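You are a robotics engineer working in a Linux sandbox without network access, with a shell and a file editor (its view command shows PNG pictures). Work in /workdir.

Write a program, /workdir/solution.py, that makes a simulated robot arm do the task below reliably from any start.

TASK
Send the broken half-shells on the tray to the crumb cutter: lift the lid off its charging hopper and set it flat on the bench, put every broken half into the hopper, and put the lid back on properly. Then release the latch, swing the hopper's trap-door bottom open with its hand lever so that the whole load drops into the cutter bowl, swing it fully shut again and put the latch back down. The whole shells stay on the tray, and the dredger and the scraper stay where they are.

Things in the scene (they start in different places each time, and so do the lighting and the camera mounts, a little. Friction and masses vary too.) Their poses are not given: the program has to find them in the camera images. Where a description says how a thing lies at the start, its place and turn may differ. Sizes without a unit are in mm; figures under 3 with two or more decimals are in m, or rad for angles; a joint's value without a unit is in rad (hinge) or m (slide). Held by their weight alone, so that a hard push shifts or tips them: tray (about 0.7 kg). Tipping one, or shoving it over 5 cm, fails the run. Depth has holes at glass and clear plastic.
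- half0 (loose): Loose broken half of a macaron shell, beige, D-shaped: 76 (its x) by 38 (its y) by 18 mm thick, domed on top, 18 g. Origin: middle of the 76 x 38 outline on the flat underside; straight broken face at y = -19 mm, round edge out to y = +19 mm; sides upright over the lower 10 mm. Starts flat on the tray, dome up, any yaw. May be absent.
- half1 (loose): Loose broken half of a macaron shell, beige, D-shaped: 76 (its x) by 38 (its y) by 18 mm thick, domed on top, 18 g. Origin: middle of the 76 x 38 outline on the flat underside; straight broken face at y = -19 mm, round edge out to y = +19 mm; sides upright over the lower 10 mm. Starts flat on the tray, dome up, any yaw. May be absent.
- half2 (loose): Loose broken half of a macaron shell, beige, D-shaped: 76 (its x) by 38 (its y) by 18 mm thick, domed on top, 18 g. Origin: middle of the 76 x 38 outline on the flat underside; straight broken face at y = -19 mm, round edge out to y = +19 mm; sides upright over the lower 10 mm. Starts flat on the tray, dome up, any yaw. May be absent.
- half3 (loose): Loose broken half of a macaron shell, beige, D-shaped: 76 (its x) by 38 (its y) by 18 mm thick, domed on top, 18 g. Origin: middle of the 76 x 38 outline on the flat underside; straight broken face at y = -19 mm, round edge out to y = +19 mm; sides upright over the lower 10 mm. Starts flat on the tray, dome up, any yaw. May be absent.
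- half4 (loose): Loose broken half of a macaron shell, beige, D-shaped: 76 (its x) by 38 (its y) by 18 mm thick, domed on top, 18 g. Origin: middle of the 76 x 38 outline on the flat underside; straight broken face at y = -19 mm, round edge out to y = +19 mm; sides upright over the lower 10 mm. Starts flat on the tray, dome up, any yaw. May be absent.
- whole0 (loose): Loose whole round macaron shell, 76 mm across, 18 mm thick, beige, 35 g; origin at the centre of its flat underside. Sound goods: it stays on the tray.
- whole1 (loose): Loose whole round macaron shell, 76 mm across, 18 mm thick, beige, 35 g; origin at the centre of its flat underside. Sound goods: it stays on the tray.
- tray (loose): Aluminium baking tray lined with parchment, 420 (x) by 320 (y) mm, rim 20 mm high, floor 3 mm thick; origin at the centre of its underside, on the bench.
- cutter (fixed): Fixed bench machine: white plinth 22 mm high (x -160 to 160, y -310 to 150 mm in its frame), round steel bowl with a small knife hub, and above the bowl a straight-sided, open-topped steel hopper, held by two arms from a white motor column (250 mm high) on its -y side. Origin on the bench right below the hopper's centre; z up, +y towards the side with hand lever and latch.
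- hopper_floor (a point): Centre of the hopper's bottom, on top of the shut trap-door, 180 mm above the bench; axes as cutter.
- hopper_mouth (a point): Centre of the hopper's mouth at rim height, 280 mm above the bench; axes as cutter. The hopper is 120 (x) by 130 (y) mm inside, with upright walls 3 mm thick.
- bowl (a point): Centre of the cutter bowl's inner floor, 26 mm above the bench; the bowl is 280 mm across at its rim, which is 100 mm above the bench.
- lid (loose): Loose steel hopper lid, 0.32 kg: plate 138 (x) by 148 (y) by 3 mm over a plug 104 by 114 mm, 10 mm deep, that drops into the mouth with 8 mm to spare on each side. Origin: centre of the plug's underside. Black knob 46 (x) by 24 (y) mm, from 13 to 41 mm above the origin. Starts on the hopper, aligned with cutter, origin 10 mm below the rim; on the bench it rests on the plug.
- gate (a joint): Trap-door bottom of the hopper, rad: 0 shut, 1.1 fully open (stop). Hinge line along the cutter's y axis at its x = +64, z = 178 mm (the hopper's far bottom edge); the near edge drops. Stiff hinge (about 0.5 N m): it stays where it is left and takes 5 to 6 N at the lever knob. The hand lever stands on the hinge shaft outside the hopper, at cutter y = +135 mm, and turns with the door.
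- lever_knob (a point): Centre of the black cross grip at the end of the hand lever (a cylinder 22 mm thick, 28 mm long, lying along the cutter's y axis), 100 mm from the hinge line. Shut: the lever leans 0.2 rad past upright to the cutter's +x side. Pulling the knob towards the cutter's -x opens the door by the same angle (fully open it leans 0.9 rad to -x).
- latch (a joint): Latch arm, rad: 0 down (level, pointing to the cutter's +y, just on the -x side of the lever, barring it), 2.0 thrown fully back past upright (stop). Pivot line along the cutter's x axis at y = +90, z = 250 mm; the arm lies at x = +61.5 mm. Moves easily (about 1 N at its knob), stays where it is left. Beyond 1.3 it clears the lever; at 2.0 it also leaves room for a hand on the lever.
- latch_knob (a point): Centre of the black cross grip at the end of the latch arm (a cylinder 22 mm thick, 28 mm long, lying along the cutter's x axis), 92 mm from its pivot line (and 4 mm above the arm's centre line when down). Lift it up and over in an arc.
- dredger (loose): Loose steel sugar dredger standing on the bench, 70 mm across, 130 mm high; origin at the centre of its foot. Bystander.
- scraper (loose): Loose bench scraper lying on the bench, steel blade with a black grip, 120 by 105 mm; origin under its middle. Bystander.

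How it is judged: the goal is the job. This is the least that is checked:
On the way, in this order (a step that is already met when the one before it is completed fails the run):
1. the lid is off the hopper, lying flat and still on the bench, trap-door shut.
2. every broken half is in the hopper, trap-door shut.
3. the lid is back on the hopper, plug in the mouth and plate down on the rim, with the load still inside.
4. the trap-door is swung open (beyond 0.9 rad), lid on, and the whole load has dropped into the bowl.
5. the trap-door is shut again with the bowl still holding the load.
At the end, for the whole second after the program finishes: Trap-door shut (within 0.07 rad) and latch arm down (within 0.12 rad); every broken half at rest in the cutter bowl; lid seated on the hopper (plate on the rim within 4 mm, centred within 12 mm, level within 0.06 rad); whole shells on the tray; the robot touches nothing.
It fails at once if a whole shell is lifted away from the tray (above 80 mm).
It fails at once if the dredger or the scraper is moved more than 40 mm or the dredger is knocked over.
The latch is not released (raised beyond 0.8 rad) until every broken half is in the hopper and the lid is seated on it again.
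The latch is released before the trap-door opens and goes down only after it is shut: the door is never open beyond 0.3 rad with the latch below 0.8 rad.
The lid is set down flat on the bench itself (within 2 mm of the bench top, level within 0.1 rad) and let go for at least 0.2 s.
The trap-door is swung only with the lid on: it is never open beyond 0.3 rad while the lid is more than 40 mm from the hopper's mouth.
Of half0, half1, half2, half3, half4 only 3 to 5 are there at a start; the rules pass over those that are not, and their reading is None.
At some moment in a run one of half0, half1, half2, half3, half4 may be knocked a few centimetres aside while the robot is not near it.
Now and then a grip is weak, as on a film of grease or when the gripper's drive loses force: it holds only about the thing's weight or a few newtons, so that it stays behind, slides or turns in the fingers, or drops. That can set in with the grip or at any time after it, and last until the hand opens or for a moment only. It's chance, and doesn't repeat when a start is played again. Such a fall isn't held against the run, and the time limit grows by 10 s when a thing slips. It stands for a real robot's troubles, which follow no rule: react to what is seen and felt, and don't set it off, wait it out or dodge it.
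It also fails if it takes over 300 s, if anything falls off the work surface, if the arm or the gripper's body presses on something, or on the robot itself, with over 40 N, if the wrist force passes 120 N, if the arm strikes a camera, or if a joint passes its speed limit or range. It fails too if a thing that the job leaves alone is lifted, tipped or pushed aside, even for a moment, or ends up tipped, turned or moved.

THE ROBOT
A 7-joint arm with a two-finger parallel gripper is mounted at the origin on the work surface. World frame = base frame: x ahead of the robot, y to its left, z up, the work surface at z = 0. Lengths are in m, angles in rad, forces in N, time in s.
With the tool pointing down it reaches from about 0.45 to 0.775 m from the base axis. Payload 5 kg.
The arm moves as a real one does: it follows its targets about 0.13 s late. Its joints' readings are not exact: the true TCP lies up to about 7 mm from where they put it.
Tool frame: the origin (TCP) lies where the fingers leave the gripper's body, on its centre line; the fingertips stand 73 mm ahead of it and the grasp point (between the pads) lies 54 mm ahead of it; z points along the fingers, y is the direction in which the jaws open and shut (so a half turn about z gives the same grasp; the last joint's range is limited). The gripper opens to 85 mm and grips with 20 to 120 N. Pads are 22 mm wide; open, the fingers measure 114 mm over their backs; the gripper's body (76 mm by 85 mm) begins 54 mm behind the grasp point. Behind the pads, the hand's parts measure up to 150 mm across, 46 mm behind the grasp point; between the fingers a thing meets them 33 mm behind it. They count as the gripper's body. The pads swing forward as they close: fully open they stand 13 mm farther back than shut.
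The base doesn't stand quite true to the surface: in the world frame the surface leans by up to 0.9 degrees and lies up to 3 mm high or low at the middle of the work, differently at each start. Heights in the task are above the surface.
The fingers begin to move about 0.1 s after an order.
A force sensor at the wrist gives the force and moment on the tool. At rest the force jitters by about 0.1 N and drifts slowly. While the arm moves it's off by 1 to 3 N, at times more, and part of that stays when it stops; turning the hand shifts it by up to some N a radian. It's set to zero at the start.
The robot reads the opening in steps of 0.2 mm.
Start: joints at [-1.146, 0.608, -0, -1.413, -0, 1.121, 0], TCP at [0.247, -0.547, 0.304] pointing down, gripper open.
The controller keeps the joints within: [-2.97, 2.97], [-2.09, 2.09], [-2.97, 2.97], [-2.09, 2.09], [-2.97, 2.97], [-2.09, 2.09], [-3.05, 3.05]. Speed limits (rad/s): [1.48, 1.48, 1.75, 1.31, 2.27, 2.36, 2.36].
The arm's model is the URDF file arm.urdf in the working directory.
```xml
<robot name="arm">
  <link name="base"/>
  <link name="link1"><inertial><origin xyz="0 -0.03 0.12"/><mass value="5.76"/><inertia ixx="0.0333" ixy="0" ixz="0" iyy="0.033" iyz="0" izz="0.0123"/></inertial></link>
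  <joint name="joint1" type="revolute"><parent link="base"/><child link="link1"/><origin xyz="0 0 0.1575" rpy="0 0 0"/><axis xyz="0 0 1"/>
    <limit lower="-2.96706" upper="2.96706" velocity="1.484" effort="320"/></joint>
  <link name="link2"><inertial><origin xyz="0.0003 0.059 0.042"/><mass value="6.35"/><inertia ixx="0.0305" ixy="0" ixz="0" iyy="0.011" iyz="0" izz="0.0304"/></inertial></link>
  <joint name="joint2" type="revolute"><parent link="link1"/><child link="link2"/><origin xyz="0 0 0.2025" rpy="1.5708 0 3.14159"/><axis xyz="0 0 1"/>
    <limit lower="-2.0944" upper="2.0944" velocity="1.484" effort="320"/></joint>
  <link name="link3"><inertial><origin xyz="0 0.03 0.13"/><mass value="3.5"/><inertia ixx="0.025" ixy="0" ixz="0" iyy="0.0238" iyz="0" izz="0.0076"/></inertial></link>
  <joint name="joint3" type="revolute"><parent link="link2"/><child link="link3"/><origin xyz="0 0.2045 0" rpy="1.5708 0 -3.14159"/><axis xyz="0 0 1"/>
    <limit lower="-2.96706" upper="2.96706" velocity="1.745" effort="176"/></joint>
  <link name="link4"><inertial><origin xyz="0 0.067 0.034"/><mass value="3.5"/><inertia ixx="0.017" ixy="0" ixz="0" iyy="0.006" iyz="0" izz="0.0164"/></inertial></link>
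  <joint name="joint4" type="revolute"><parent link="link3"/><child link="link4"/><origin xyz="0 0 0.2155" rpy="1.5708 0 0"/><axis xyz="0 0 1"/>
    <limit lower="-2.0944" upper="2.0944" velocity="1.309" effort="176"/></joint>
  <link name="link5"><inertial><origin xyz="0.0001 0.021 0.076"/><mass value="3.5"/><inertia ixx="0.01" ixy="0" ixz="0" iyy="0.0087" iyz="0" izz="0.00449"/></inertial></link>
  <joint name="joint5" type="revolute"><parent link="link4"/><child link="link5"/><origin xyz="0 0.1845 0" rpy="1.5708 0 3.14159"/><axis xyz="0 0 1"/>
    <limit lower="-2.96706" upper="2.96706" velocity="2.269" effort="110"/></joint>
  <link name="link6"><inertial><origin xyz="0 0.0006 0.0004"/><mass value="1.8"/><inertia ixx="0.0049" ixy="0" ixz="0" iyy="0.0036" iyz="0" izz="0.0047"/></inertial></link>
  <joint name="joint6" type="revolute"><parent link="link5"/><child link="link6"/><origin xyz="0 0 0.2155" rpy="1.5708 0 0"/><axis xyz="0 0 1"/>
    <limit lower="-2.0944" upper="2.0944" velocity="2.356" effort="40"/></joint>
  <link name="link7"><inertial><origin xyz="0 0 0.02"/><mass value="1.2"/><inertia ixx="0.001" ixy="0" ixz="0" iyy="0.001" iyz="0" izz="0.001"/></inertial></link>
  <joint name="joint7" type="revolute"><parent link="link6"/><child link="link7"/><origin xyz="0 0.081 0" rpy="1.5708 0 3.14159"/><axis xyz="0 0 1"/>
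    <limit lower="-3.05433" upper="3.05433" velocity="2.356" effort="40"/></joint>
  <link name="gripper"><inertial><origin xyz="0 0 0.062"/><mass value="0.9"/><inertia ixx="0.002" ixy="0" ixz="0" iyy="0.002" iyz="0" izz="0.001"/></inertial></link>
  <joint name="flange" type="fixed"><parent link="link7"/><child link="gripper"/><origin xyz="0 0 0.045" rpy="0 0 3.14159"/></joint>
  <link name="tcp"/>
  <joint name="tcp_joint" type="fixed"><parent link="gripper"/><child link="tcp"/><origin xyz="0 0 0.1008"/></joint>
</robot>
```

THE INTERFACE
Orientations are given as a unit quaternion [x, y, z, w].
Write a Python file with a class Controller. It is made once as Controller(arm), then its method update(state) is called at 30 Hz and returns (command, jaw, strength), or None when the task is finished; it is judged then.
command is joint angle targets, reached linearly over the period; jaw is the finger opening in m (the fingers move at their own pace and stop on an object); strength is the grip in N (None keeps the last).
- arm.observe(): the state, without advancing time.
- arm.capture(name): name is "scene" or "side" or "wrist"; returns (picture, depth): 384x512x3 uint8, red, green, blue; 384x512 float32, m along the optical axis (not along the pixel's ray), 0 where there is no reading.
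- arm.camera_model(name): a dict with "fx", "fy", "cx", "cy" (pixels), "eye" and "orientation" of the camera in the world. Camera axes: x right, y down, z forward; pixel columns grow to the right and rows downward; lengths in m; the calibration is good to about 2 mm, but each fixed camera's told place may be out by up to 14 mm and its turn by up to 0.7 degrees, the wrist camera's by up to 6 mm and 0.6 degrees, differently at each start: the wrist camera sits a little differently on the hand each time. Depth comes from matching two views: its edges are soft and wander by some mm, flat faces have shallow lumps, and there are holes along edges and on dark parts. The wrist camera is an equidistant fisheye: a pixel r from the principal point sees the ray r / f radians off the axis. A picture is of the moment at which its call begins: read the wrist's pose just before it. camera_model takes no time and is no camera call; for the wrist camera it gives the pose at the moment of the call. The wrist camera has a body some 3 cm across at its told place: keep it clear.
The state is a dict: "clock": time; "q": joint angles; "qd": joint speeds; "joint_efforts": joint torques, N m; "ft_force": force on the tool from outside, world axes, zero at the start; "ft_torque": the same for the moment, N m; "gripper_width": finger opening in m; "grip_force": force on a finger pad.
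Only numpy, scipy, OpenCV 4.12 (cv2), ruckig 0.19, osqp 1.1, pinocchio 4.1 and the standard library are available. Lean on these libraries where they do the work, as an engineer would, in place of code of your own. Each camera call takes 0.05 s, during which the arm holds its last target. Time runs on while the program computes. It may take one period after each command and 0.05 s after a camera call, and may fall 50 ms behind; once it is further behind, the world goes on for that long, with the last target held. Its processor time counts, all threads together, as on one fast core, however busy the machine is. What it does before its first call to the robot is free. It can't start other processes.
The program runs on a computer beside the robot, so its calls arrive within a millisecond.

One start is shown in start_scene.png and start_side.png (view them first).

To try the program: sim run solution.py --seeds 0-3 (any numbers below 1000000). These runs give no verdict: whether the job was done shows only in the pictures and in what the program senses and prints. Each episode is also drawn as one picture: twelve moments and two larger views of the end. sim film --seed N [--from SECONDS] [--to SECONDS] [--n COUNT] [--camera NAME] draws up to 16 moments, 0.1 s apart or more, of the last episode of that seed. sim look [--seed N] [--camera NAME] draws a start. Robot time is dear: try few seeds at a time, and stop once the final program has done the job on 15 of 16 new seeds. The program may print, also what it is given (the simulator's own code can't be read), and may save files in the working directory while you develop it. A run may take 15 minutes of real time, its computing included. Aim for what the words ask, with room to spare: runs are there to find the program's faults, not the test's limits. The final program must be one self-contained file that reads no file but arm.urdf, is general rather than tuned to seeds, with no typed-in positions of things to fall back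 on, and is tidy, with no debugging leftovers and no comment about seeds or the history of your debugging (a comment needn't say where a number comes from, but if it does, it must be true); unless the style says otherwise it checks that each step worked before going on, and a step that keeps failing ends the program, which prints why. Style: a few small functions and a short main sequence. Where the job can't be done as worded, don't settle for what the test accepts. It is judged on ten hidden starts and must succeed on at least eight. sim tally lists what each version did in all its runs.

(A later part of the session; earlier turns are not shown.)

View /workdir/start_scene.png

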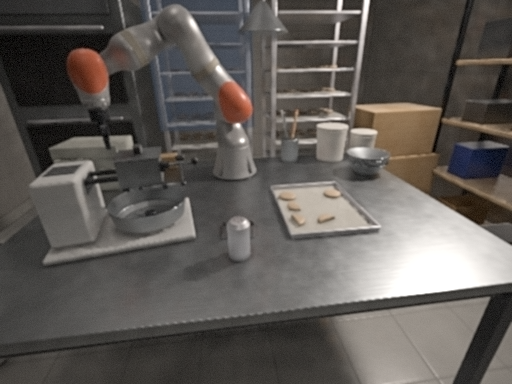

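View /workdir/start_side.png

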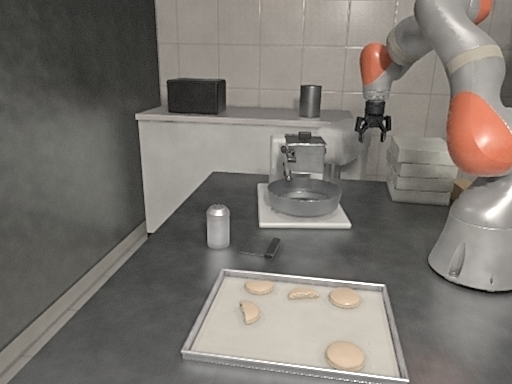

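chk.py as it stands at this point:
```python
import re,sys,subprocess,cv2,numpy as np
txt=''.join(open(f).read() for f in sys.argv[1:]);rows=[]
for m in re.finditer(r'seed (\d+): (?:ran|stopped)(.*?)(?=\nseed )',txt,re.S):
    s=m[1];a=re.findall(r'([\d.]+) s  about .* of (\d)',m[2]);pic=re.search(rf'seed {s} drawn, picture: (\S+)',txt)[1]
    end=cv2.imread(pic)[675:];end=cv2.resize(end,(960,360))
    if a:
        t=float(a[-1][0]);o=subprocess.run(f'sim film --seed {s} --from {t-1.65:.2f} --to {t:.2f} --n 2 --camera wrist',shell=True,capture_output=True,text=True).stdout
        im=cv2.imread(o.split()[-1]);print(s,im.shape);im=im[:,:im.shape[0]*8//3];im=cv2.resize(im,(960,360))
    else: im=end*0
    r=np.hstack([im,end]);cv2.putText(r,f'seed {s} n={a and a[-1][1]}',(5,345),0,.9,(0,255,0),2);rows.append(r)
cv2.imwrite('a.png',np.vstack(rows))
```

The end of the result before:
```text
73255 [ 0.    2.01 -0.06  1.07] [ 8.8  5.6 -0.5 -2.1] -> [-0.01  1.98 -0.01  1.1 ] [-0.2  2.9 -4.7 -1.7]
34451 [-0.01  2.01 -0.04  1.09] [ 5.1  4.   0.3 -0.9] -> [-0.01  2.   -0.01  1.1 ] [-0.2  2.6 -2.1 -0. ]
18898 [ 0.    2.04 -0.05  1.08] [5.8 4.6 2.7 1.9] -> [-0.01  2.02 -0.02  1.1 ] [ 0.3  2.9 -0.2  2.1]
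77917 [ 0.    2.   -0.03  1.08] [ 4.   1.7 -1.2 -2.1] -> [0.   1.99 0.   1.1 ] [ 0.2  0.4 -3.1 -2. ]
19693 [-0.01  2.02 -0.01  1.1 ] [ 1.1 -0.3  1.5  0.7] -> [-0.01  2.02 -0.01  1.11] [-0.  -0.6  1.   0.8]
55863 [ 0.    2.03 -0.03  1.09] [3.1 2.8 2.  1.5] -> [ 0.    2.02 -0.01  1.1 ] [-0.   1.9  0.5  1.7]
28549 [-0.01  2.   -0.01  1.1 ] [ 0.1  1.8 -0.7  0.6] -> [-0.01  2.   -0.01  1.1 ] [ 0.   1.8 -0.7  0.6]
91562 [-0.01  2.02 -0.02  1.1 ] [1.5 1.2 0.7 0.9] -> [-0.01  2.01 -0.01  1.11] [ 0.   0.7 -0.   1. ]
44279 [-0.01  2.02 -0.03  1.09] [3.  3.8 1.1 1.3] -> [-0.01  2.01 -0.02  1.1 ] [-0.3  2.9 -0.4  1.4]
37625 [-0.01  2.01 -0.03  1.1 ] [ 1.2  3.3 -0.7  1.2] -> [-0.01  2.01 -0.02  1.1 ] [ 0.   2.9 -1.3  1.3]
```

```bash
cd /workdir; sim run solution.py --seeds 200-203 > g0 2>&1; cat g0; python3 chk.py g0
```

View /workdir/a.png

```text
seed 200: ran (165.64 s, 0.24 s of it while the program computed)
  peaks (forces smoothed over 0.04 s; joint_speed as a share of its limit): {'wrist_N': 28.63, 'joint_speed': 0.69}
  printed:
      15.1 s  cutter at [ 0.512 -0.392  0.005], turned -0.09 rad; wrist camera off by [-0.6  1.3 -1.3] mm
      41.8 s  lid on the bench: off by [-0.4 -0.5  1.4] mm, tilted 0.002 rad
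      41.8 s  0 halves put in the hopper; 3 halves and 2 whole shells outside it
      50.7 s  half at [0.448 0.295]: gripped across it at 36.8 mm
      64.1 s  half at [0.664 0.276]: gripped across it at 36.5 mm
      77.3 s  half at [0.553 0.285]: gripped across it at 36.5 mm
      93.1 s  3 halves put in the hopper; 0 halves and 2 whole shells outside it
     111.4 s  lid on the hopper: off by [0.9 0.2 0.1] mm, tilted 0.000 rad
     126.2 s  latch at 2.04 rad, wanted at 2.00
     138.4 s  lever at 1.11 rad, wanted at 1.10
     149.1 s  lever at 0.00 rad, wanted at 0.00
     151.7 s  about 4.4 halves' worth in the bowl, of 3
     164.3 s  latch at 0.00 rad, wanted at 0.00
     164.3 s  done
seed 201: ran (178.61 s, 0.12 s of it while the program computed)
  peaks (forces smoothed over 0.04 s; joint_speed as a share of its limit): {'wrist_N': 21.99, 'joint_speed': 0.7}
  printed:
      15.3 s  cutter at [ 0.445 -0.217 -0.002], turned 0.04 rad; wrist camera off by [ 1.1  0.8 -0.5] mm
      44.4 s  lid on the bench: off by [ 1.  -0.9 -0.5] mm, tilted 0.002 rad
      44.4 s  0 halves put in the hopper; 4 halves and 2 whole shells outside it
      53.6 s  half at [0.501 0.089]: gripped across it at 36.8 mm
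      64.8 s  half at [0.472 0.205]: gripped across it at 36.8 mm
      76.2 s  half at [0.589 0.11 ]: gripped across it at 36.8 mm
      87.7 s  half at [0.475 0.308]: gripped across it at 36.8 mm
     103.4 s  4 halves put in the hopper; 0 halves and 2 whole shells outside it
     124.3 s  lid on the hopper: off by [-0.9  0.   0.1] mm, tilted 0.001 rad
     139.0 s  latch at 2.01 rad, wanted at 2.00
     151.3 s  lever at 1.11 rad, wanted at 1.10
     161.9 s  lever at -0.01 rad, wanted at 0.00
     164.4 s  about 5.0 halves' worth in the bowl, of 4
     177.3 s  latch at -0.01 rad, wanted at -0.01
     177.3 s  done
seed 202: ran (173.76 s, 0.09 s of it while the program computed)
  peaks (forces smoothed over 0.04 s; joint_speed as a share of its limit): {'wrist_N': 20.6, 'joint_speed': 0.69}
  printed:
      14.9 s  cutter at [ 0.468 -0.368  0.001], turned 0.14 rad; wrist camera off by [ 5.2  2.6 -0.6] mm
      42.4 s  lid on the bench: off by [0.4 0.4 1.1] mm, tilted 0.001 rad
      42.4 s  0 halves put in the hopper; 4 halves and 2 whole shells outside it
      44.8 s  the half seen at [0.442 0.195] is no longer there
      49.1 s  half at [0.432 0.238]: gripped across it at 36.8 mm
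      61.6 s  half at [0.663 0.189]: gripped across it at 36.5 mm
      74.4 s  half at [0.556 0.295]: gripped across it at 36.5 mm
      87.3 s  half at [0.458 0.31 ]: gripped across it at 36.8 mm
     103.7 s  4 halves put in the hopper; 0 halves and 2 whole shells outside it
     119.9 s  lid on the hopper: off by [ 0.4 -0.6  0.1] mm, tilted 0.001 rad
     134.4 s  latch at 2.00 rad, wanted at 2.00
     146.5 s  lever at 1.10 rad, wanted at 1.10
     157.2 s  lever at -0.01 rad, wanted at 0.00
     159.7 s  about 5.8 halves' worth in the bowl, of 4
     172.4 s  latch at -0.01 rad, wanted at -0.01
     172.4 s  done
seed 203: ran (172.45 s, 0.1 s of it while the program computed)
  peaks (forces smoothed over 0.04 s; joint_speed as a share of its limit): {'wrist_N': 21.6, 'joint_speed': 0.69}
  printed:
      14.5 s  cutter at [ 0.432 -0.271  0.007], turned 0.19 rad; wrist camera off by [ 2.7 -1.5 -4.4] mm
      42.6 s  lid on the bench: off by [-0.6  0.6  0.7] mm, tilted 0.001 rad
      42.6 s  0 halves put in the hopper; 4 halves and 2 whole shells outside it
      50.4 s  half at [0.464 0.011]: gripped across it at 36.5 mm
      62.2 s  half at [0.679 0.031]: gripped across it at 36.5 mm
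      74.7 s  half at [0.671 0.135]: gripped across it at 36.8 mm
      86.6 s  half at [0.518 0.122]: gripped across it at 35.5 mm
     102.2 s  4 halves put in the hopper; 0 halves and 2 whole shells outside it
     118.4 s  lid on the hopper: off by [0.4 0.3 0.1] mm, tilted 0.000 rad
     133.2 s  latch at 2.02 rad, wanted at 2.00
     145.3 s  lever at 1.10 rad, wanted at 1.10
     155.9 s  lever at -0.01 rad, wanted at -0.01
     158.3 s  about 5.4 halves' worth in the bowl, of 4
     171.1 s  latch at 0.00 rad, wanted at 0.00
     171.1 s  done
seed 200 drawn, picture: /workdir/pics/film_39_200.png
seed 201 drawn, picture: /workdir/pics/film_39_201.png
seed 202 drawn, picture: /workdir/pics/film_39_202.png
seed 203 drawn, picture: /workdir/pics/film_39_203.png
4 run
200 (450, 1200, 3)
201 (450, 1200, 3)
202 (450, 1200, 3)
203 (450, 1200, 3)
```

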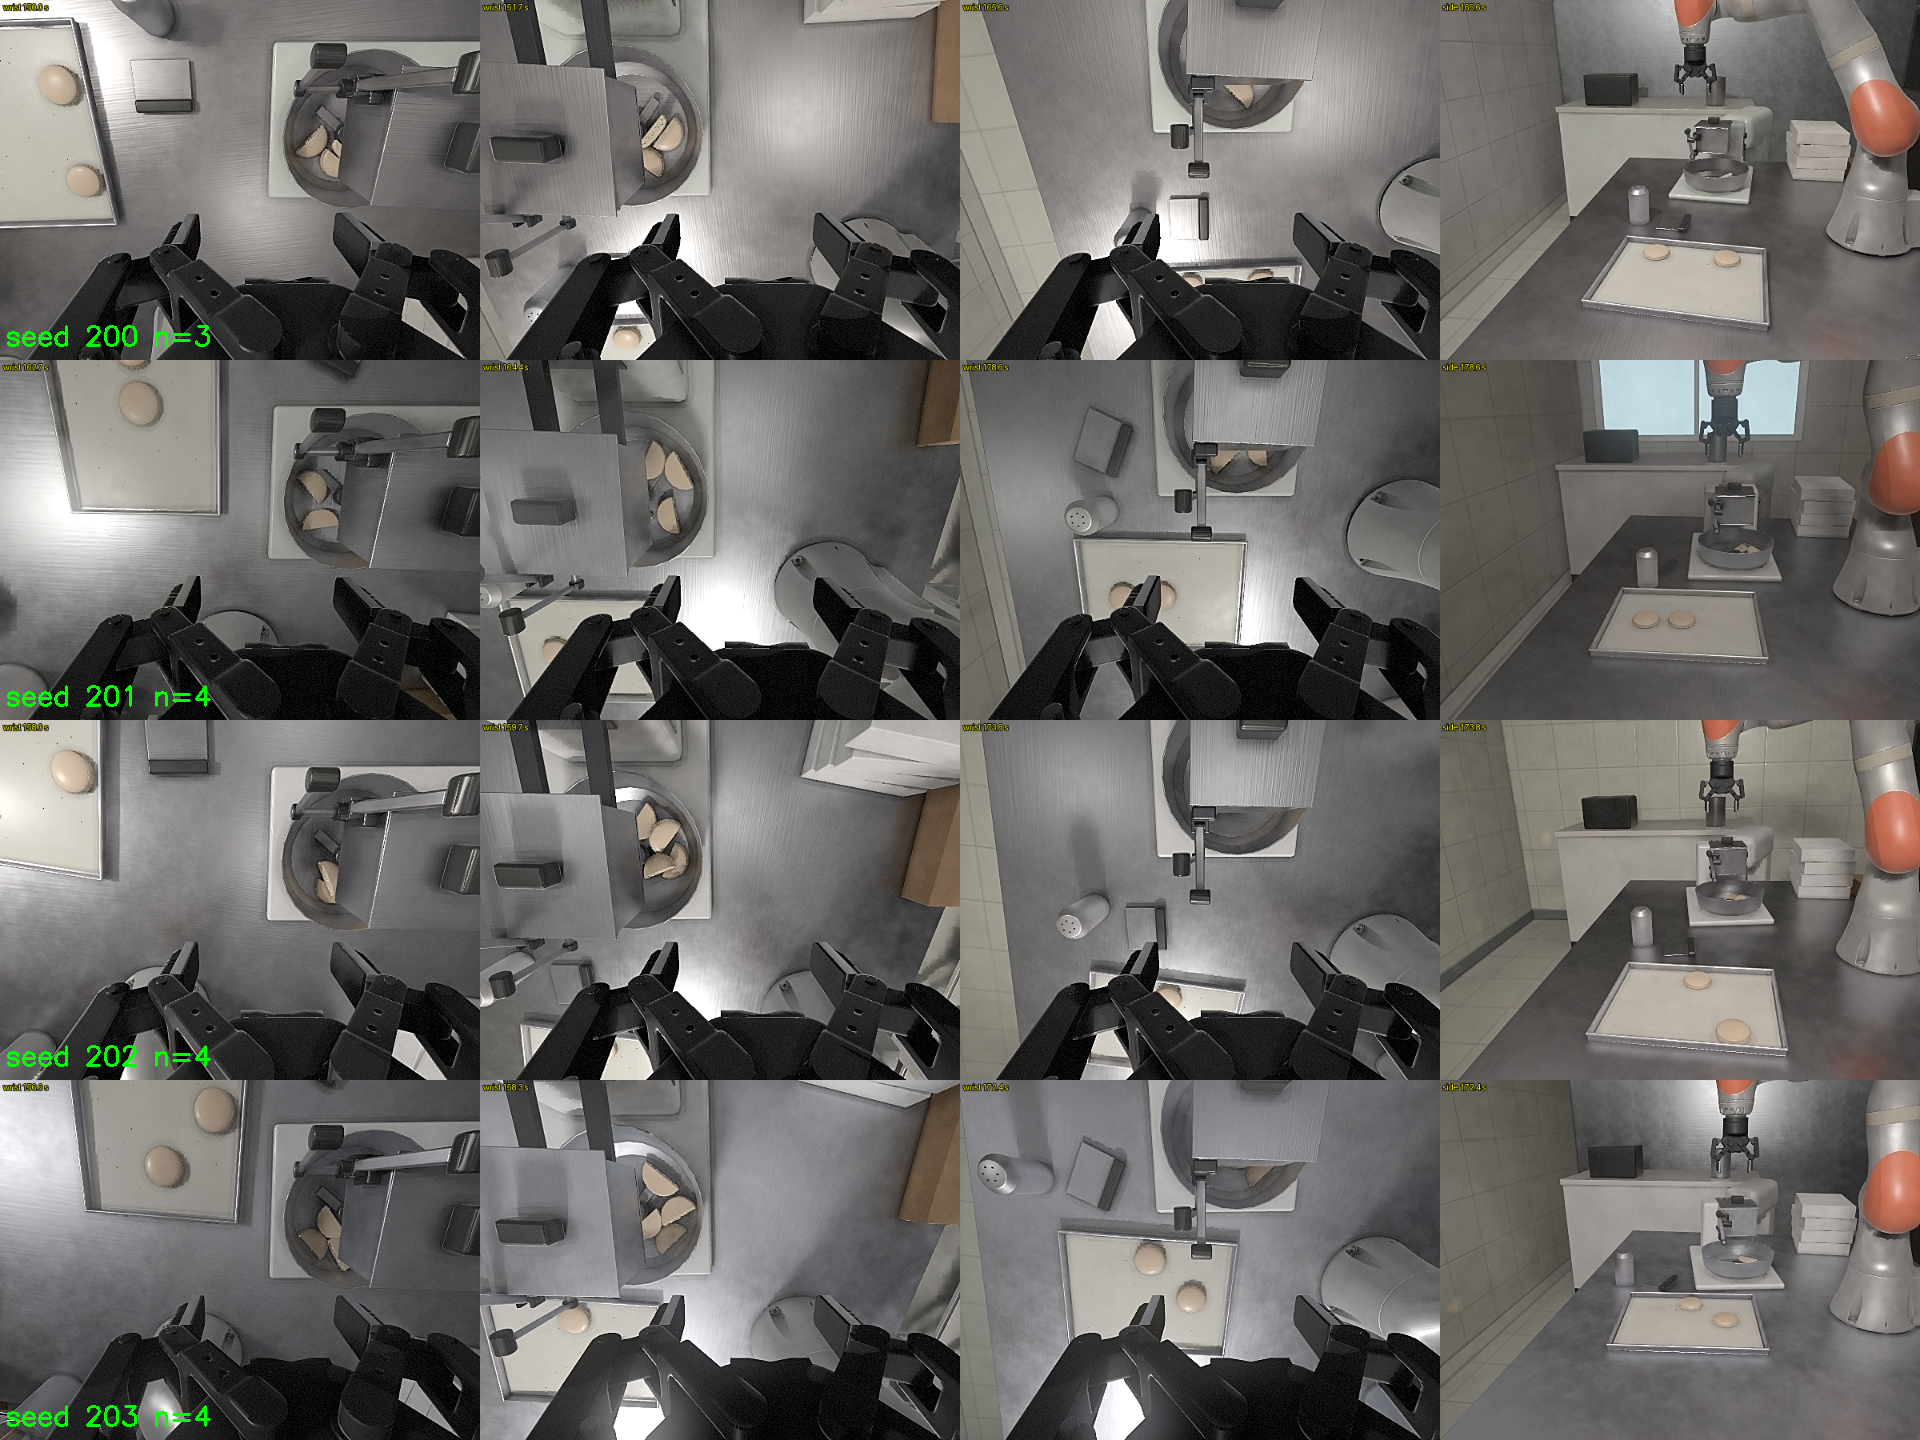

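```bash
cd /workdir; sim run solution.py --seeds 204-207 > g1 2>&1; cat g1; python3 chk.py g1
```

View /workdir/a.png

```text
seed 204: ran (200.65 s, 0.22 s of it while the program computed)
  peaks (forces smoothed over 0.04 s; joint_speed as a share of its limit): {'wrist_N': 27.46, 'joint_speed': 0.69}
  printed:
      15.1 s  cutter at [ 0.46  -0.359  0.003], turned 0.09 rad; wrist camera off by [1.2 1.2 0. ] mm
      42.0 s  lid on the bench: off by [-1.  -0.1 -0. ] mm, tilted 0.001 rad
      42.0 s  0 halves put in the hopper; 4 halves and 2 whole shells outside it
      50.6 s  half at [0.497 0.268]: gripped across it at 36.8 mm
      60.0 s  the half seen at [0.375 0.264] is no longer there
      65.5 s  half at [0.418 0.238]: gripped along it at 75.7 mm
      66.2 s  the half slipped out of the fingers
      73.0 s  half at [0.397 0.487]: gripped across it at 36.8 mm
      86.3 s  half at [0.59  0.255]: gripped across it at 36.8 mm
     102.2 s  3 halves put in the hopper; 1 halves and 2 whole shells outside it
     109.5 s  half at [0.418 0.238]: gripped along it at 73.7 mm
     125.8 s  4 halves put in the hopper; 0 halves and 2 whole shells outside it
     146.5 s  lid on the hopper: off by [ 0.7 -0.3  0.1] mm, tilted 0.000 rad
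     161.2 s  latch at 2.03 rad, wanted at 2.00
     173.5 s  lever at 1.10 rad, wanted at 1.10
     184.2 s  lever at -0.01 rad, wanted at 0.00
     186.8 s  about 5.2 halves' worth in the bowl, of 4
     199.3 s  latch at 0.00 rad, wanted at 0.00
     199.3 s  done
seed 205: ran (166.01 s, 0.14 s of it while the program computed)
  peaks (forces smoothed over 0.04 s; joint_speed as a share of its limit): {'wrist_N': 21.16, 'joint_speed': 0.69}
  printed:
      15.6 s  cutter at [ 0.431 -0.444  0.002], turned -0.06 rad; wrist camera off by [-4.1  2.6  4.7] mm
      43.3 s  lid on the bench: off by [-0.1 -0.1 -1.5] mm, tilted 0.005 rad
      43.3 s  0 halves put in the hopper; 3 halves and 2 whole shells outside it
      50.8 s  half at [0.567 0.338]: gripped across it at 36.5 mm
      64.3 s  half at [0.455 0.339]: gripped across it at 36.5 mm
      78.4 s  half at [0.391 0.412]: gripped across it at 36.8 mm
      95.3 s  3 halves put in the hopper; 0 halves and 2 whole shells outside it
     112.2 s  lid on the hopper: off by [-0.5 -0.3  0.1] mm, tilted 0.001 rad
     126.6 s  latch at 2.00 rad, wanted at 2.00
     138.8 s  lever at 1.10 rad, wanted at 1.10
     149.4 s  lever at 0.00 rad, wanted at 0.00
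     152.0 s  about 4.7 halves' worth in the bowl, of 3
     164.7 s  latch at -0.01 rad, wanted at -0.01
     164.7 s  done
seed 206: ran (183.22 s, 0.12 s of it while the program computed)
  peaks (forces smoothed over 0.04 s; joint_speed as a share of its limit): {'wrist_N': 30.21, 'joint_speed': 0.69}
  printed:
      15.5 s  cutter at [ 0.439 -0.203 -0.   ], turned 0.04 rad; wrist camera off by [-2.   0.6  1.2] mm
      45.0 s  lid on the bench: off by [ 0.4 -0.8 -1.4] mm, tilted 0.002 rad
      45.0 s  0 halves put in the hopper; 5 halves and 2 whole shells outside it
      53.6 s  half at [0.482 0.297]: gripped across it at 37.7 mm
      65.1 s  half at [0.478 0.186]: gripped across it at 36.8 mm
      77.5 s  half at [0.484 0.403]: gripped across it at 36.5 mm
      90.3 s  half at [0.584 0.294]: gripped across it at 36.5 mm
      99.1 s  the half seen at [0.466 0.21 ] is no longer there
     109.8 s  4 halves put in the hopper; 0 halves and 2 whole shells outside it
     129.2 s  lid on the hopper: off by [-0.6 -0.1  0.2] mm, tilted 0.001 rad
     143.9 s  latch at 2.02 rad, wanted at 2.00
     155.9 s  lever at 1.10 rad, wanted at 1.10
     166.4 s  lever at -0.01 rad, wanted at -0.01
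     168.8 s  about 5.9 halves' worth in the bowl, of 4
     181.9 s  latch at 0.00 rad, wanted at 0.00
     181.9 s  done
seed 207: ran (173.42 s, 0.16 s of it while the program computed)
  peaks (forces smoothed over 0.04 s; joint_speed as a share of its limit): {'wrist_N': 21.88, 'joint_speed': 0.69}
  printed:
      15.0 s  cutter at [ 0.41  -0.345  0.009], turned 0.20 rad; wrist camera off by [-4.   2.8  1. ] mm
      33.8 s  the lid slipped out of the fingers
      35.6 s  lid on the bench: off by [-283.2  -11.   271.6] mm, tilted 0.002 rad
      50.0 s  lid on the bench: off by [ 0.6 -0.8 -0. ] mm, tilted 0.001 rad
      50.0 s  0 halves put in the hopper; 3 halves and 2 whole shells outside it
      58.0 s  half at [0.463 0.368]: gripped across it at 36.8 mm
      70.8 s  half at [0.476 0.161]: gripped across it at 36.8 mm
      79.4 s  the half seen at [0.578 0.169] is no longer there
      85.0 s  half at [0.559 0.142]: gripped along it at 73.5 mm
     100.9 s  3 halves put in the hopper; 0 halves and 2 whole shells outside it
     120.1 s  lid on the hopper: off by [-0.4  0.2  0.1] mm, tilted 0.001 rad
     134.4 s  latch at 1.99 rad, wanted at 2.00
     146.4 s  lever at 1.10 rad, wanted at 1.10
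     156.9 s  lever at -0.01 rad, wanted at -0.01
     159.4 s  about 4.6 halves' worth in the bowl, of 3
     172.1 s  latch at -0.01 rad, wanted at -0.01
     172.1 s  done
seed 204 drawn, picture: /workdir/pics/film_43_204.png
seed 205 drawn, picture: /workdir/pics/film_43_205.png
seed 206 drawn, picture: /workdir/pics/film_43_206.png
seed 207 drawn, picture: /workdir/pics/film_43_207.png
4 run
204 (450, 1200, 3)
205 (450, 1200, 3)
206 (450, 1200, 3)
207 (450, 1200, 3)
```

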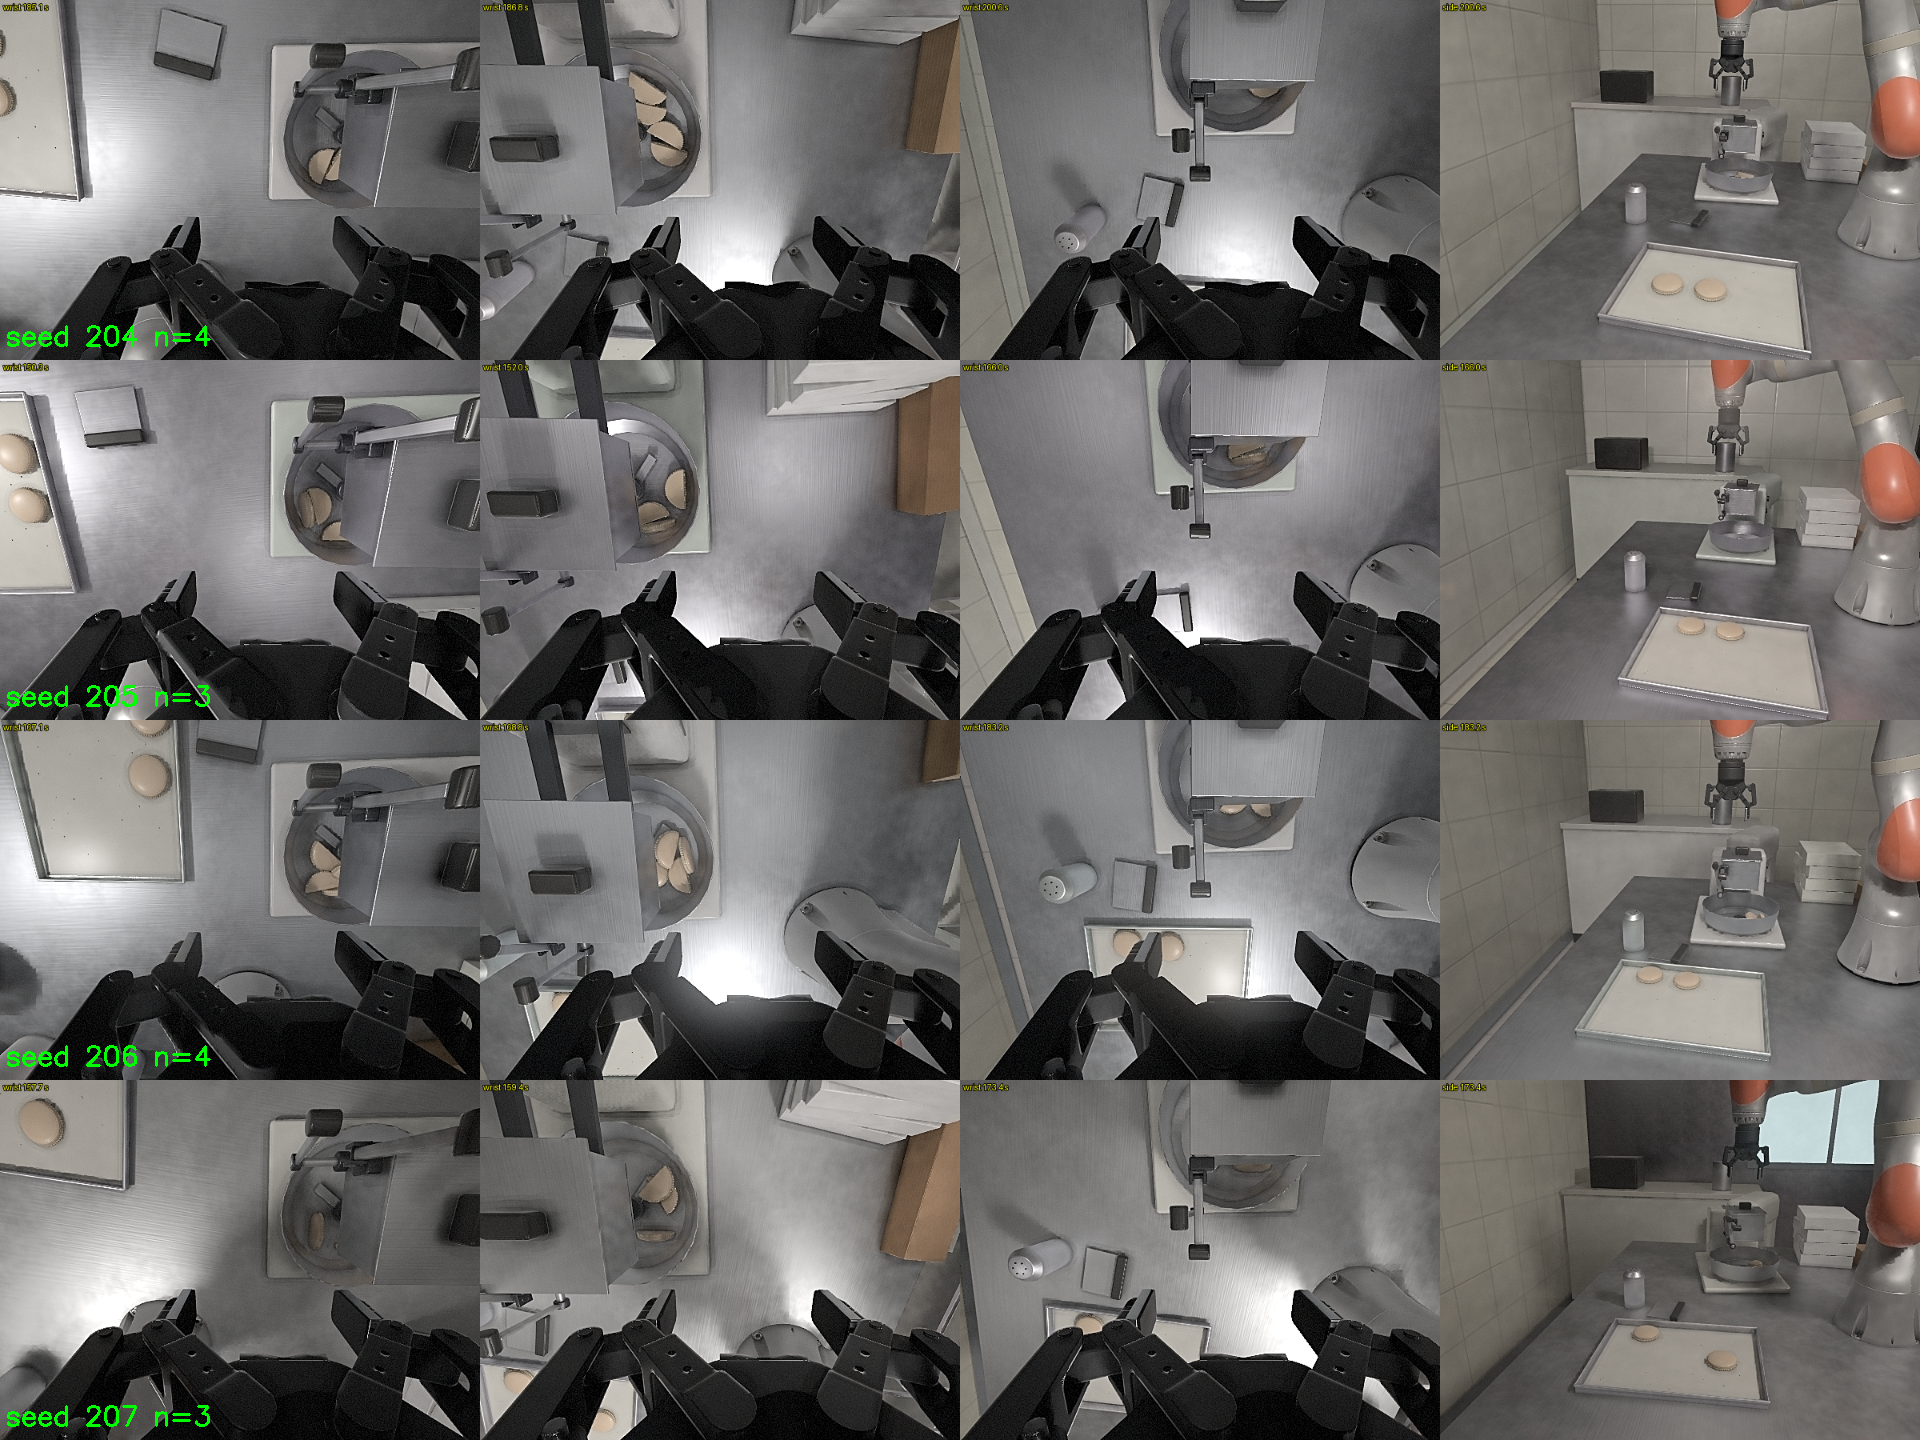

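```bash
cd /workdir; cp $(sim look --seed 206 --camera side | tail -1 | awk '{print $NF}') b.png; sim run solution.py --seeds 208-211 > g2 2>&1; cat g2; python3 chk.py g2
```

View /workdir/b.png

View /workdir/a.png

```text
seed 208: ran (189.68 s, 0.12 s of it while the program computed)
  peaks (forces smoothed over 0.04 s; joint_speed as a share of its limit): {'wrist_N': 29.42, 'joint_speed': 0.69}
  printed:
      15.9 s  cutter at [ 0.467 -0.184  0.003], turned 0.18 rad; wrist camera off by [-1.5 -3.3  5. ] mm
      42.1 s  lid on the bench: off by [-1.  -0.7  0.5] mm, tilted 0.001 rad
      42.1 s  0 halves put in the hopper; 3 halves and 2 whole shells outside it
      50.9 s  half at [0.492 0.382]: gripped across it at 36.5 mm
      59.6 s  the half seen at [0.4   0.275] is no longer there
      65.1 s  half at [0.358 0.238]: gripped along it at 75.2 mm
      65.8 s  the half slipped out of the fingers
      74.3 s  half at [0.391 0.483]: gripped across it at 36.5 mm
      90.5 s  2 halves put in the hopper; 2 halves and 2 whole shells outside it
      96.3 s  half at [0.352 0.243]: gripped across it at 35.5 mm
     105.1 s  the half seen at [0.334 0.26 ] is no longer there
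     116.1 s  3 halves put in the hopper; 0 halves and 2 whole shells outside it
     136.2 s  lid on the hopper: off by [ 0.4 -0.4  0.2] mm, tilted 0.001 rad
     150.7 s  latch at 2.00 rad, wanted at 2.00
     162.8 s  lever at 1.10 rad, wanted at 1.10
     173.2 s  lever at 0.00 rad, wanted at -0.01
     175.7 s  about 2.8 halves' worth in the bowl, of 3
     188.3 s  latch at -0.01 rad, wanted at -0.01
     188.3 s  done
seed 209: ran (205.98 s, 0.13 s of it while the program computed)
  peaks (forces smoothed over 0.04 s; joint_speed as a share of its limit): {'wrist_N': 31.51, 'joint_speed': 0.69}
  printed:
      15.3 s  cutter at [ 0.388 -0.39   0.009], turned 0.22 rad; wrist camera off by [1.3 0.9 3.9] mm
      44.1 s  lid on the bench: off by [ 0.2 -0.4 -0.3] mm, tilted 0.001 rad
      44.1 s  0 halves put in the hopper; 6 halves and 2 whole shells outside it
      52.1 s  half at [0.591 0.229]: gripped across it at 36.5 mm
      64.8 s  half at [0.487 0.241]: gripped across it at 36.8 mm
      78.1 s  half at [0.499 0.349]: gripped across it at 36.8 mm
      91.8 s  half at [0.402 0.355]: gripped across it at 36.8 mm
     105.8 s  half at [0.611 0.337]: gripped across it at 36.8 mm
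     116.1 s  the half seen at [0.421 0.433] is no longer there
     125.5 s  5 halves put in the hopper; 0 halves and 2 whole shells outside it
     134.5 s  the lid slipped out of the fingers
     137.5 s  lid on the hopper: off by [ 277.9   -1.9 -271. ] mm, tilted 0.004 rad
     151.7 s  lid on the hopper: off by [ 0.2 -0.4  0. ] mm, tilted 0.000 rad
     166.3 s  latch at 1.99 rad, wanted at 2.00
     178.5 s  lever at 1.10 rad, wanted at 1.10
     189.2 s  lever at -0.01 rad, wanted at 0.00
     191.8 s  about 7.0 halves' worth in the bowl, of 5
     204.6 s  latch at 0.00 rad, wanted at 0.00
     204.6 s  done
seed 210: ran (193.92 s, 0.11 s of it while the program computed)
  peaks (forces smoothed over 0.04 s; joint_speed as a share of its limit): {'wrist_N': 28.17, 'joint_speed': 0.69}
  printed:
      15.5 s  cutter at [ 0.435 -0.213  0.005], turned 0.13 rad; wrist camera off by [ 4.7 -3.8  2. ] mm
      44.8 s  lid on the bench: off by [ 0.7  0.  -1.5] mm, tilted 0.002 rad
      44.8 s  0 halves put in the hopper; 5 halves and 2 whole shells outside it
      53.0 s  half at [0.487 0.262]: gripped across it at 36.8 mm
      65.2 s  half at [0.485 0.365]: gripped across it at 36.8 mm
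      77.5 s  half at [0.593 0.268]: gripped across it at 36.8 mm
      86.2 s  the half seen at [0.58  0.375] is no longer there
      90.6 s  half at [0.592 0.442]: gripped across it at 36.5 mm
     105.3 s  half at [0.378 0.362]: gripped across it at 36.5 mm
     121.1 s  5 halves put in the hopper; 0 halves and 2 whole shells outside it
     140.2 s  lid on the hopper: off by [-0.7  0.2  0.1] mm, tilted 0.001 rad
     154.6 s  latch at 1.99 rad, wanted at 2.00
     166.8 s  lever at 1.10 rad, wanted at 1.10
     177.4 s  lever at -0.01 rad, wanted at 0.00
     179.9 s  about 6.7 halves' worth in the bowl, of 5
     192.6 s  latch at -0.01 rad, wanted at -0.01
     192.6 s  done
seed 211: ran (176.22 s, 0.12 s of it while the program computed)
  peaks (forces smoothed over 0.04 s; joint_speed as a share of its limit): {'wrist_N': 25.36, 'joint_speed': 0.69}
  printed:
      15.4 s  cutter at [ 0.51  -0.349  0.001], turned 0.06 rad; wrist camera off by [-1.6 -0.   2.1] mm
      42.1 s  lid on the bench: off by [-1.3 -0.3 -0. ] mm, tilted 0.002 rad
      42.1 s  0 halves put in the hopper; 4 halves and 2 whole shells outside it
      50.7 s  half at [0.513 0.287]: gripped across it at 36.8 mm
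      59.4 s  the half seen at [0.415 0.189] is no longer there
      63.6 s  half at [0.401 0.22 ]: gripped across it at 36.8 mm
      75.9 s  half at [0.516 0.187]: gripped across it at 36.5 mm
      88.2 s  half at [0.623 0.291]: gripped across it at 36.5 mm
     104.3 s  4 halves put in the hopper; 0 halves and 2 whole shells outside it
     122.2 s  lid on the hopper: off by [0.2 0.  0.1] mm, tilted 0.000 rad
     136.8 s  latch at 2.02 rad, wanted at 2.00
     148.8 s  lever at 1.10 rad, wanted at 1.10
     159.4 s  lever at -0.01 rad, wanted at -0.01
     162.0 s  about 4.0 halves' worth in the bowl, of 4
     174.9 s  latch at 0.00 rad, wanted at 0.00
     174.9 s  done
seed 208 drawn, picture: /workdir/pics/film_47_208.png
seed 209 drawn, picture: /workdir/pics/film_47_209.png
seed 210 drawn, picture: /workdir/pics/film_47_210.png
seed 211 drawn, picture: /workdir/pics/film_47_211.png
4 run
208 (450, 1200, 3)
209 (450, 1200, 3)
210 (450, 1200, 3)
211 (450, 1200, 3)
```

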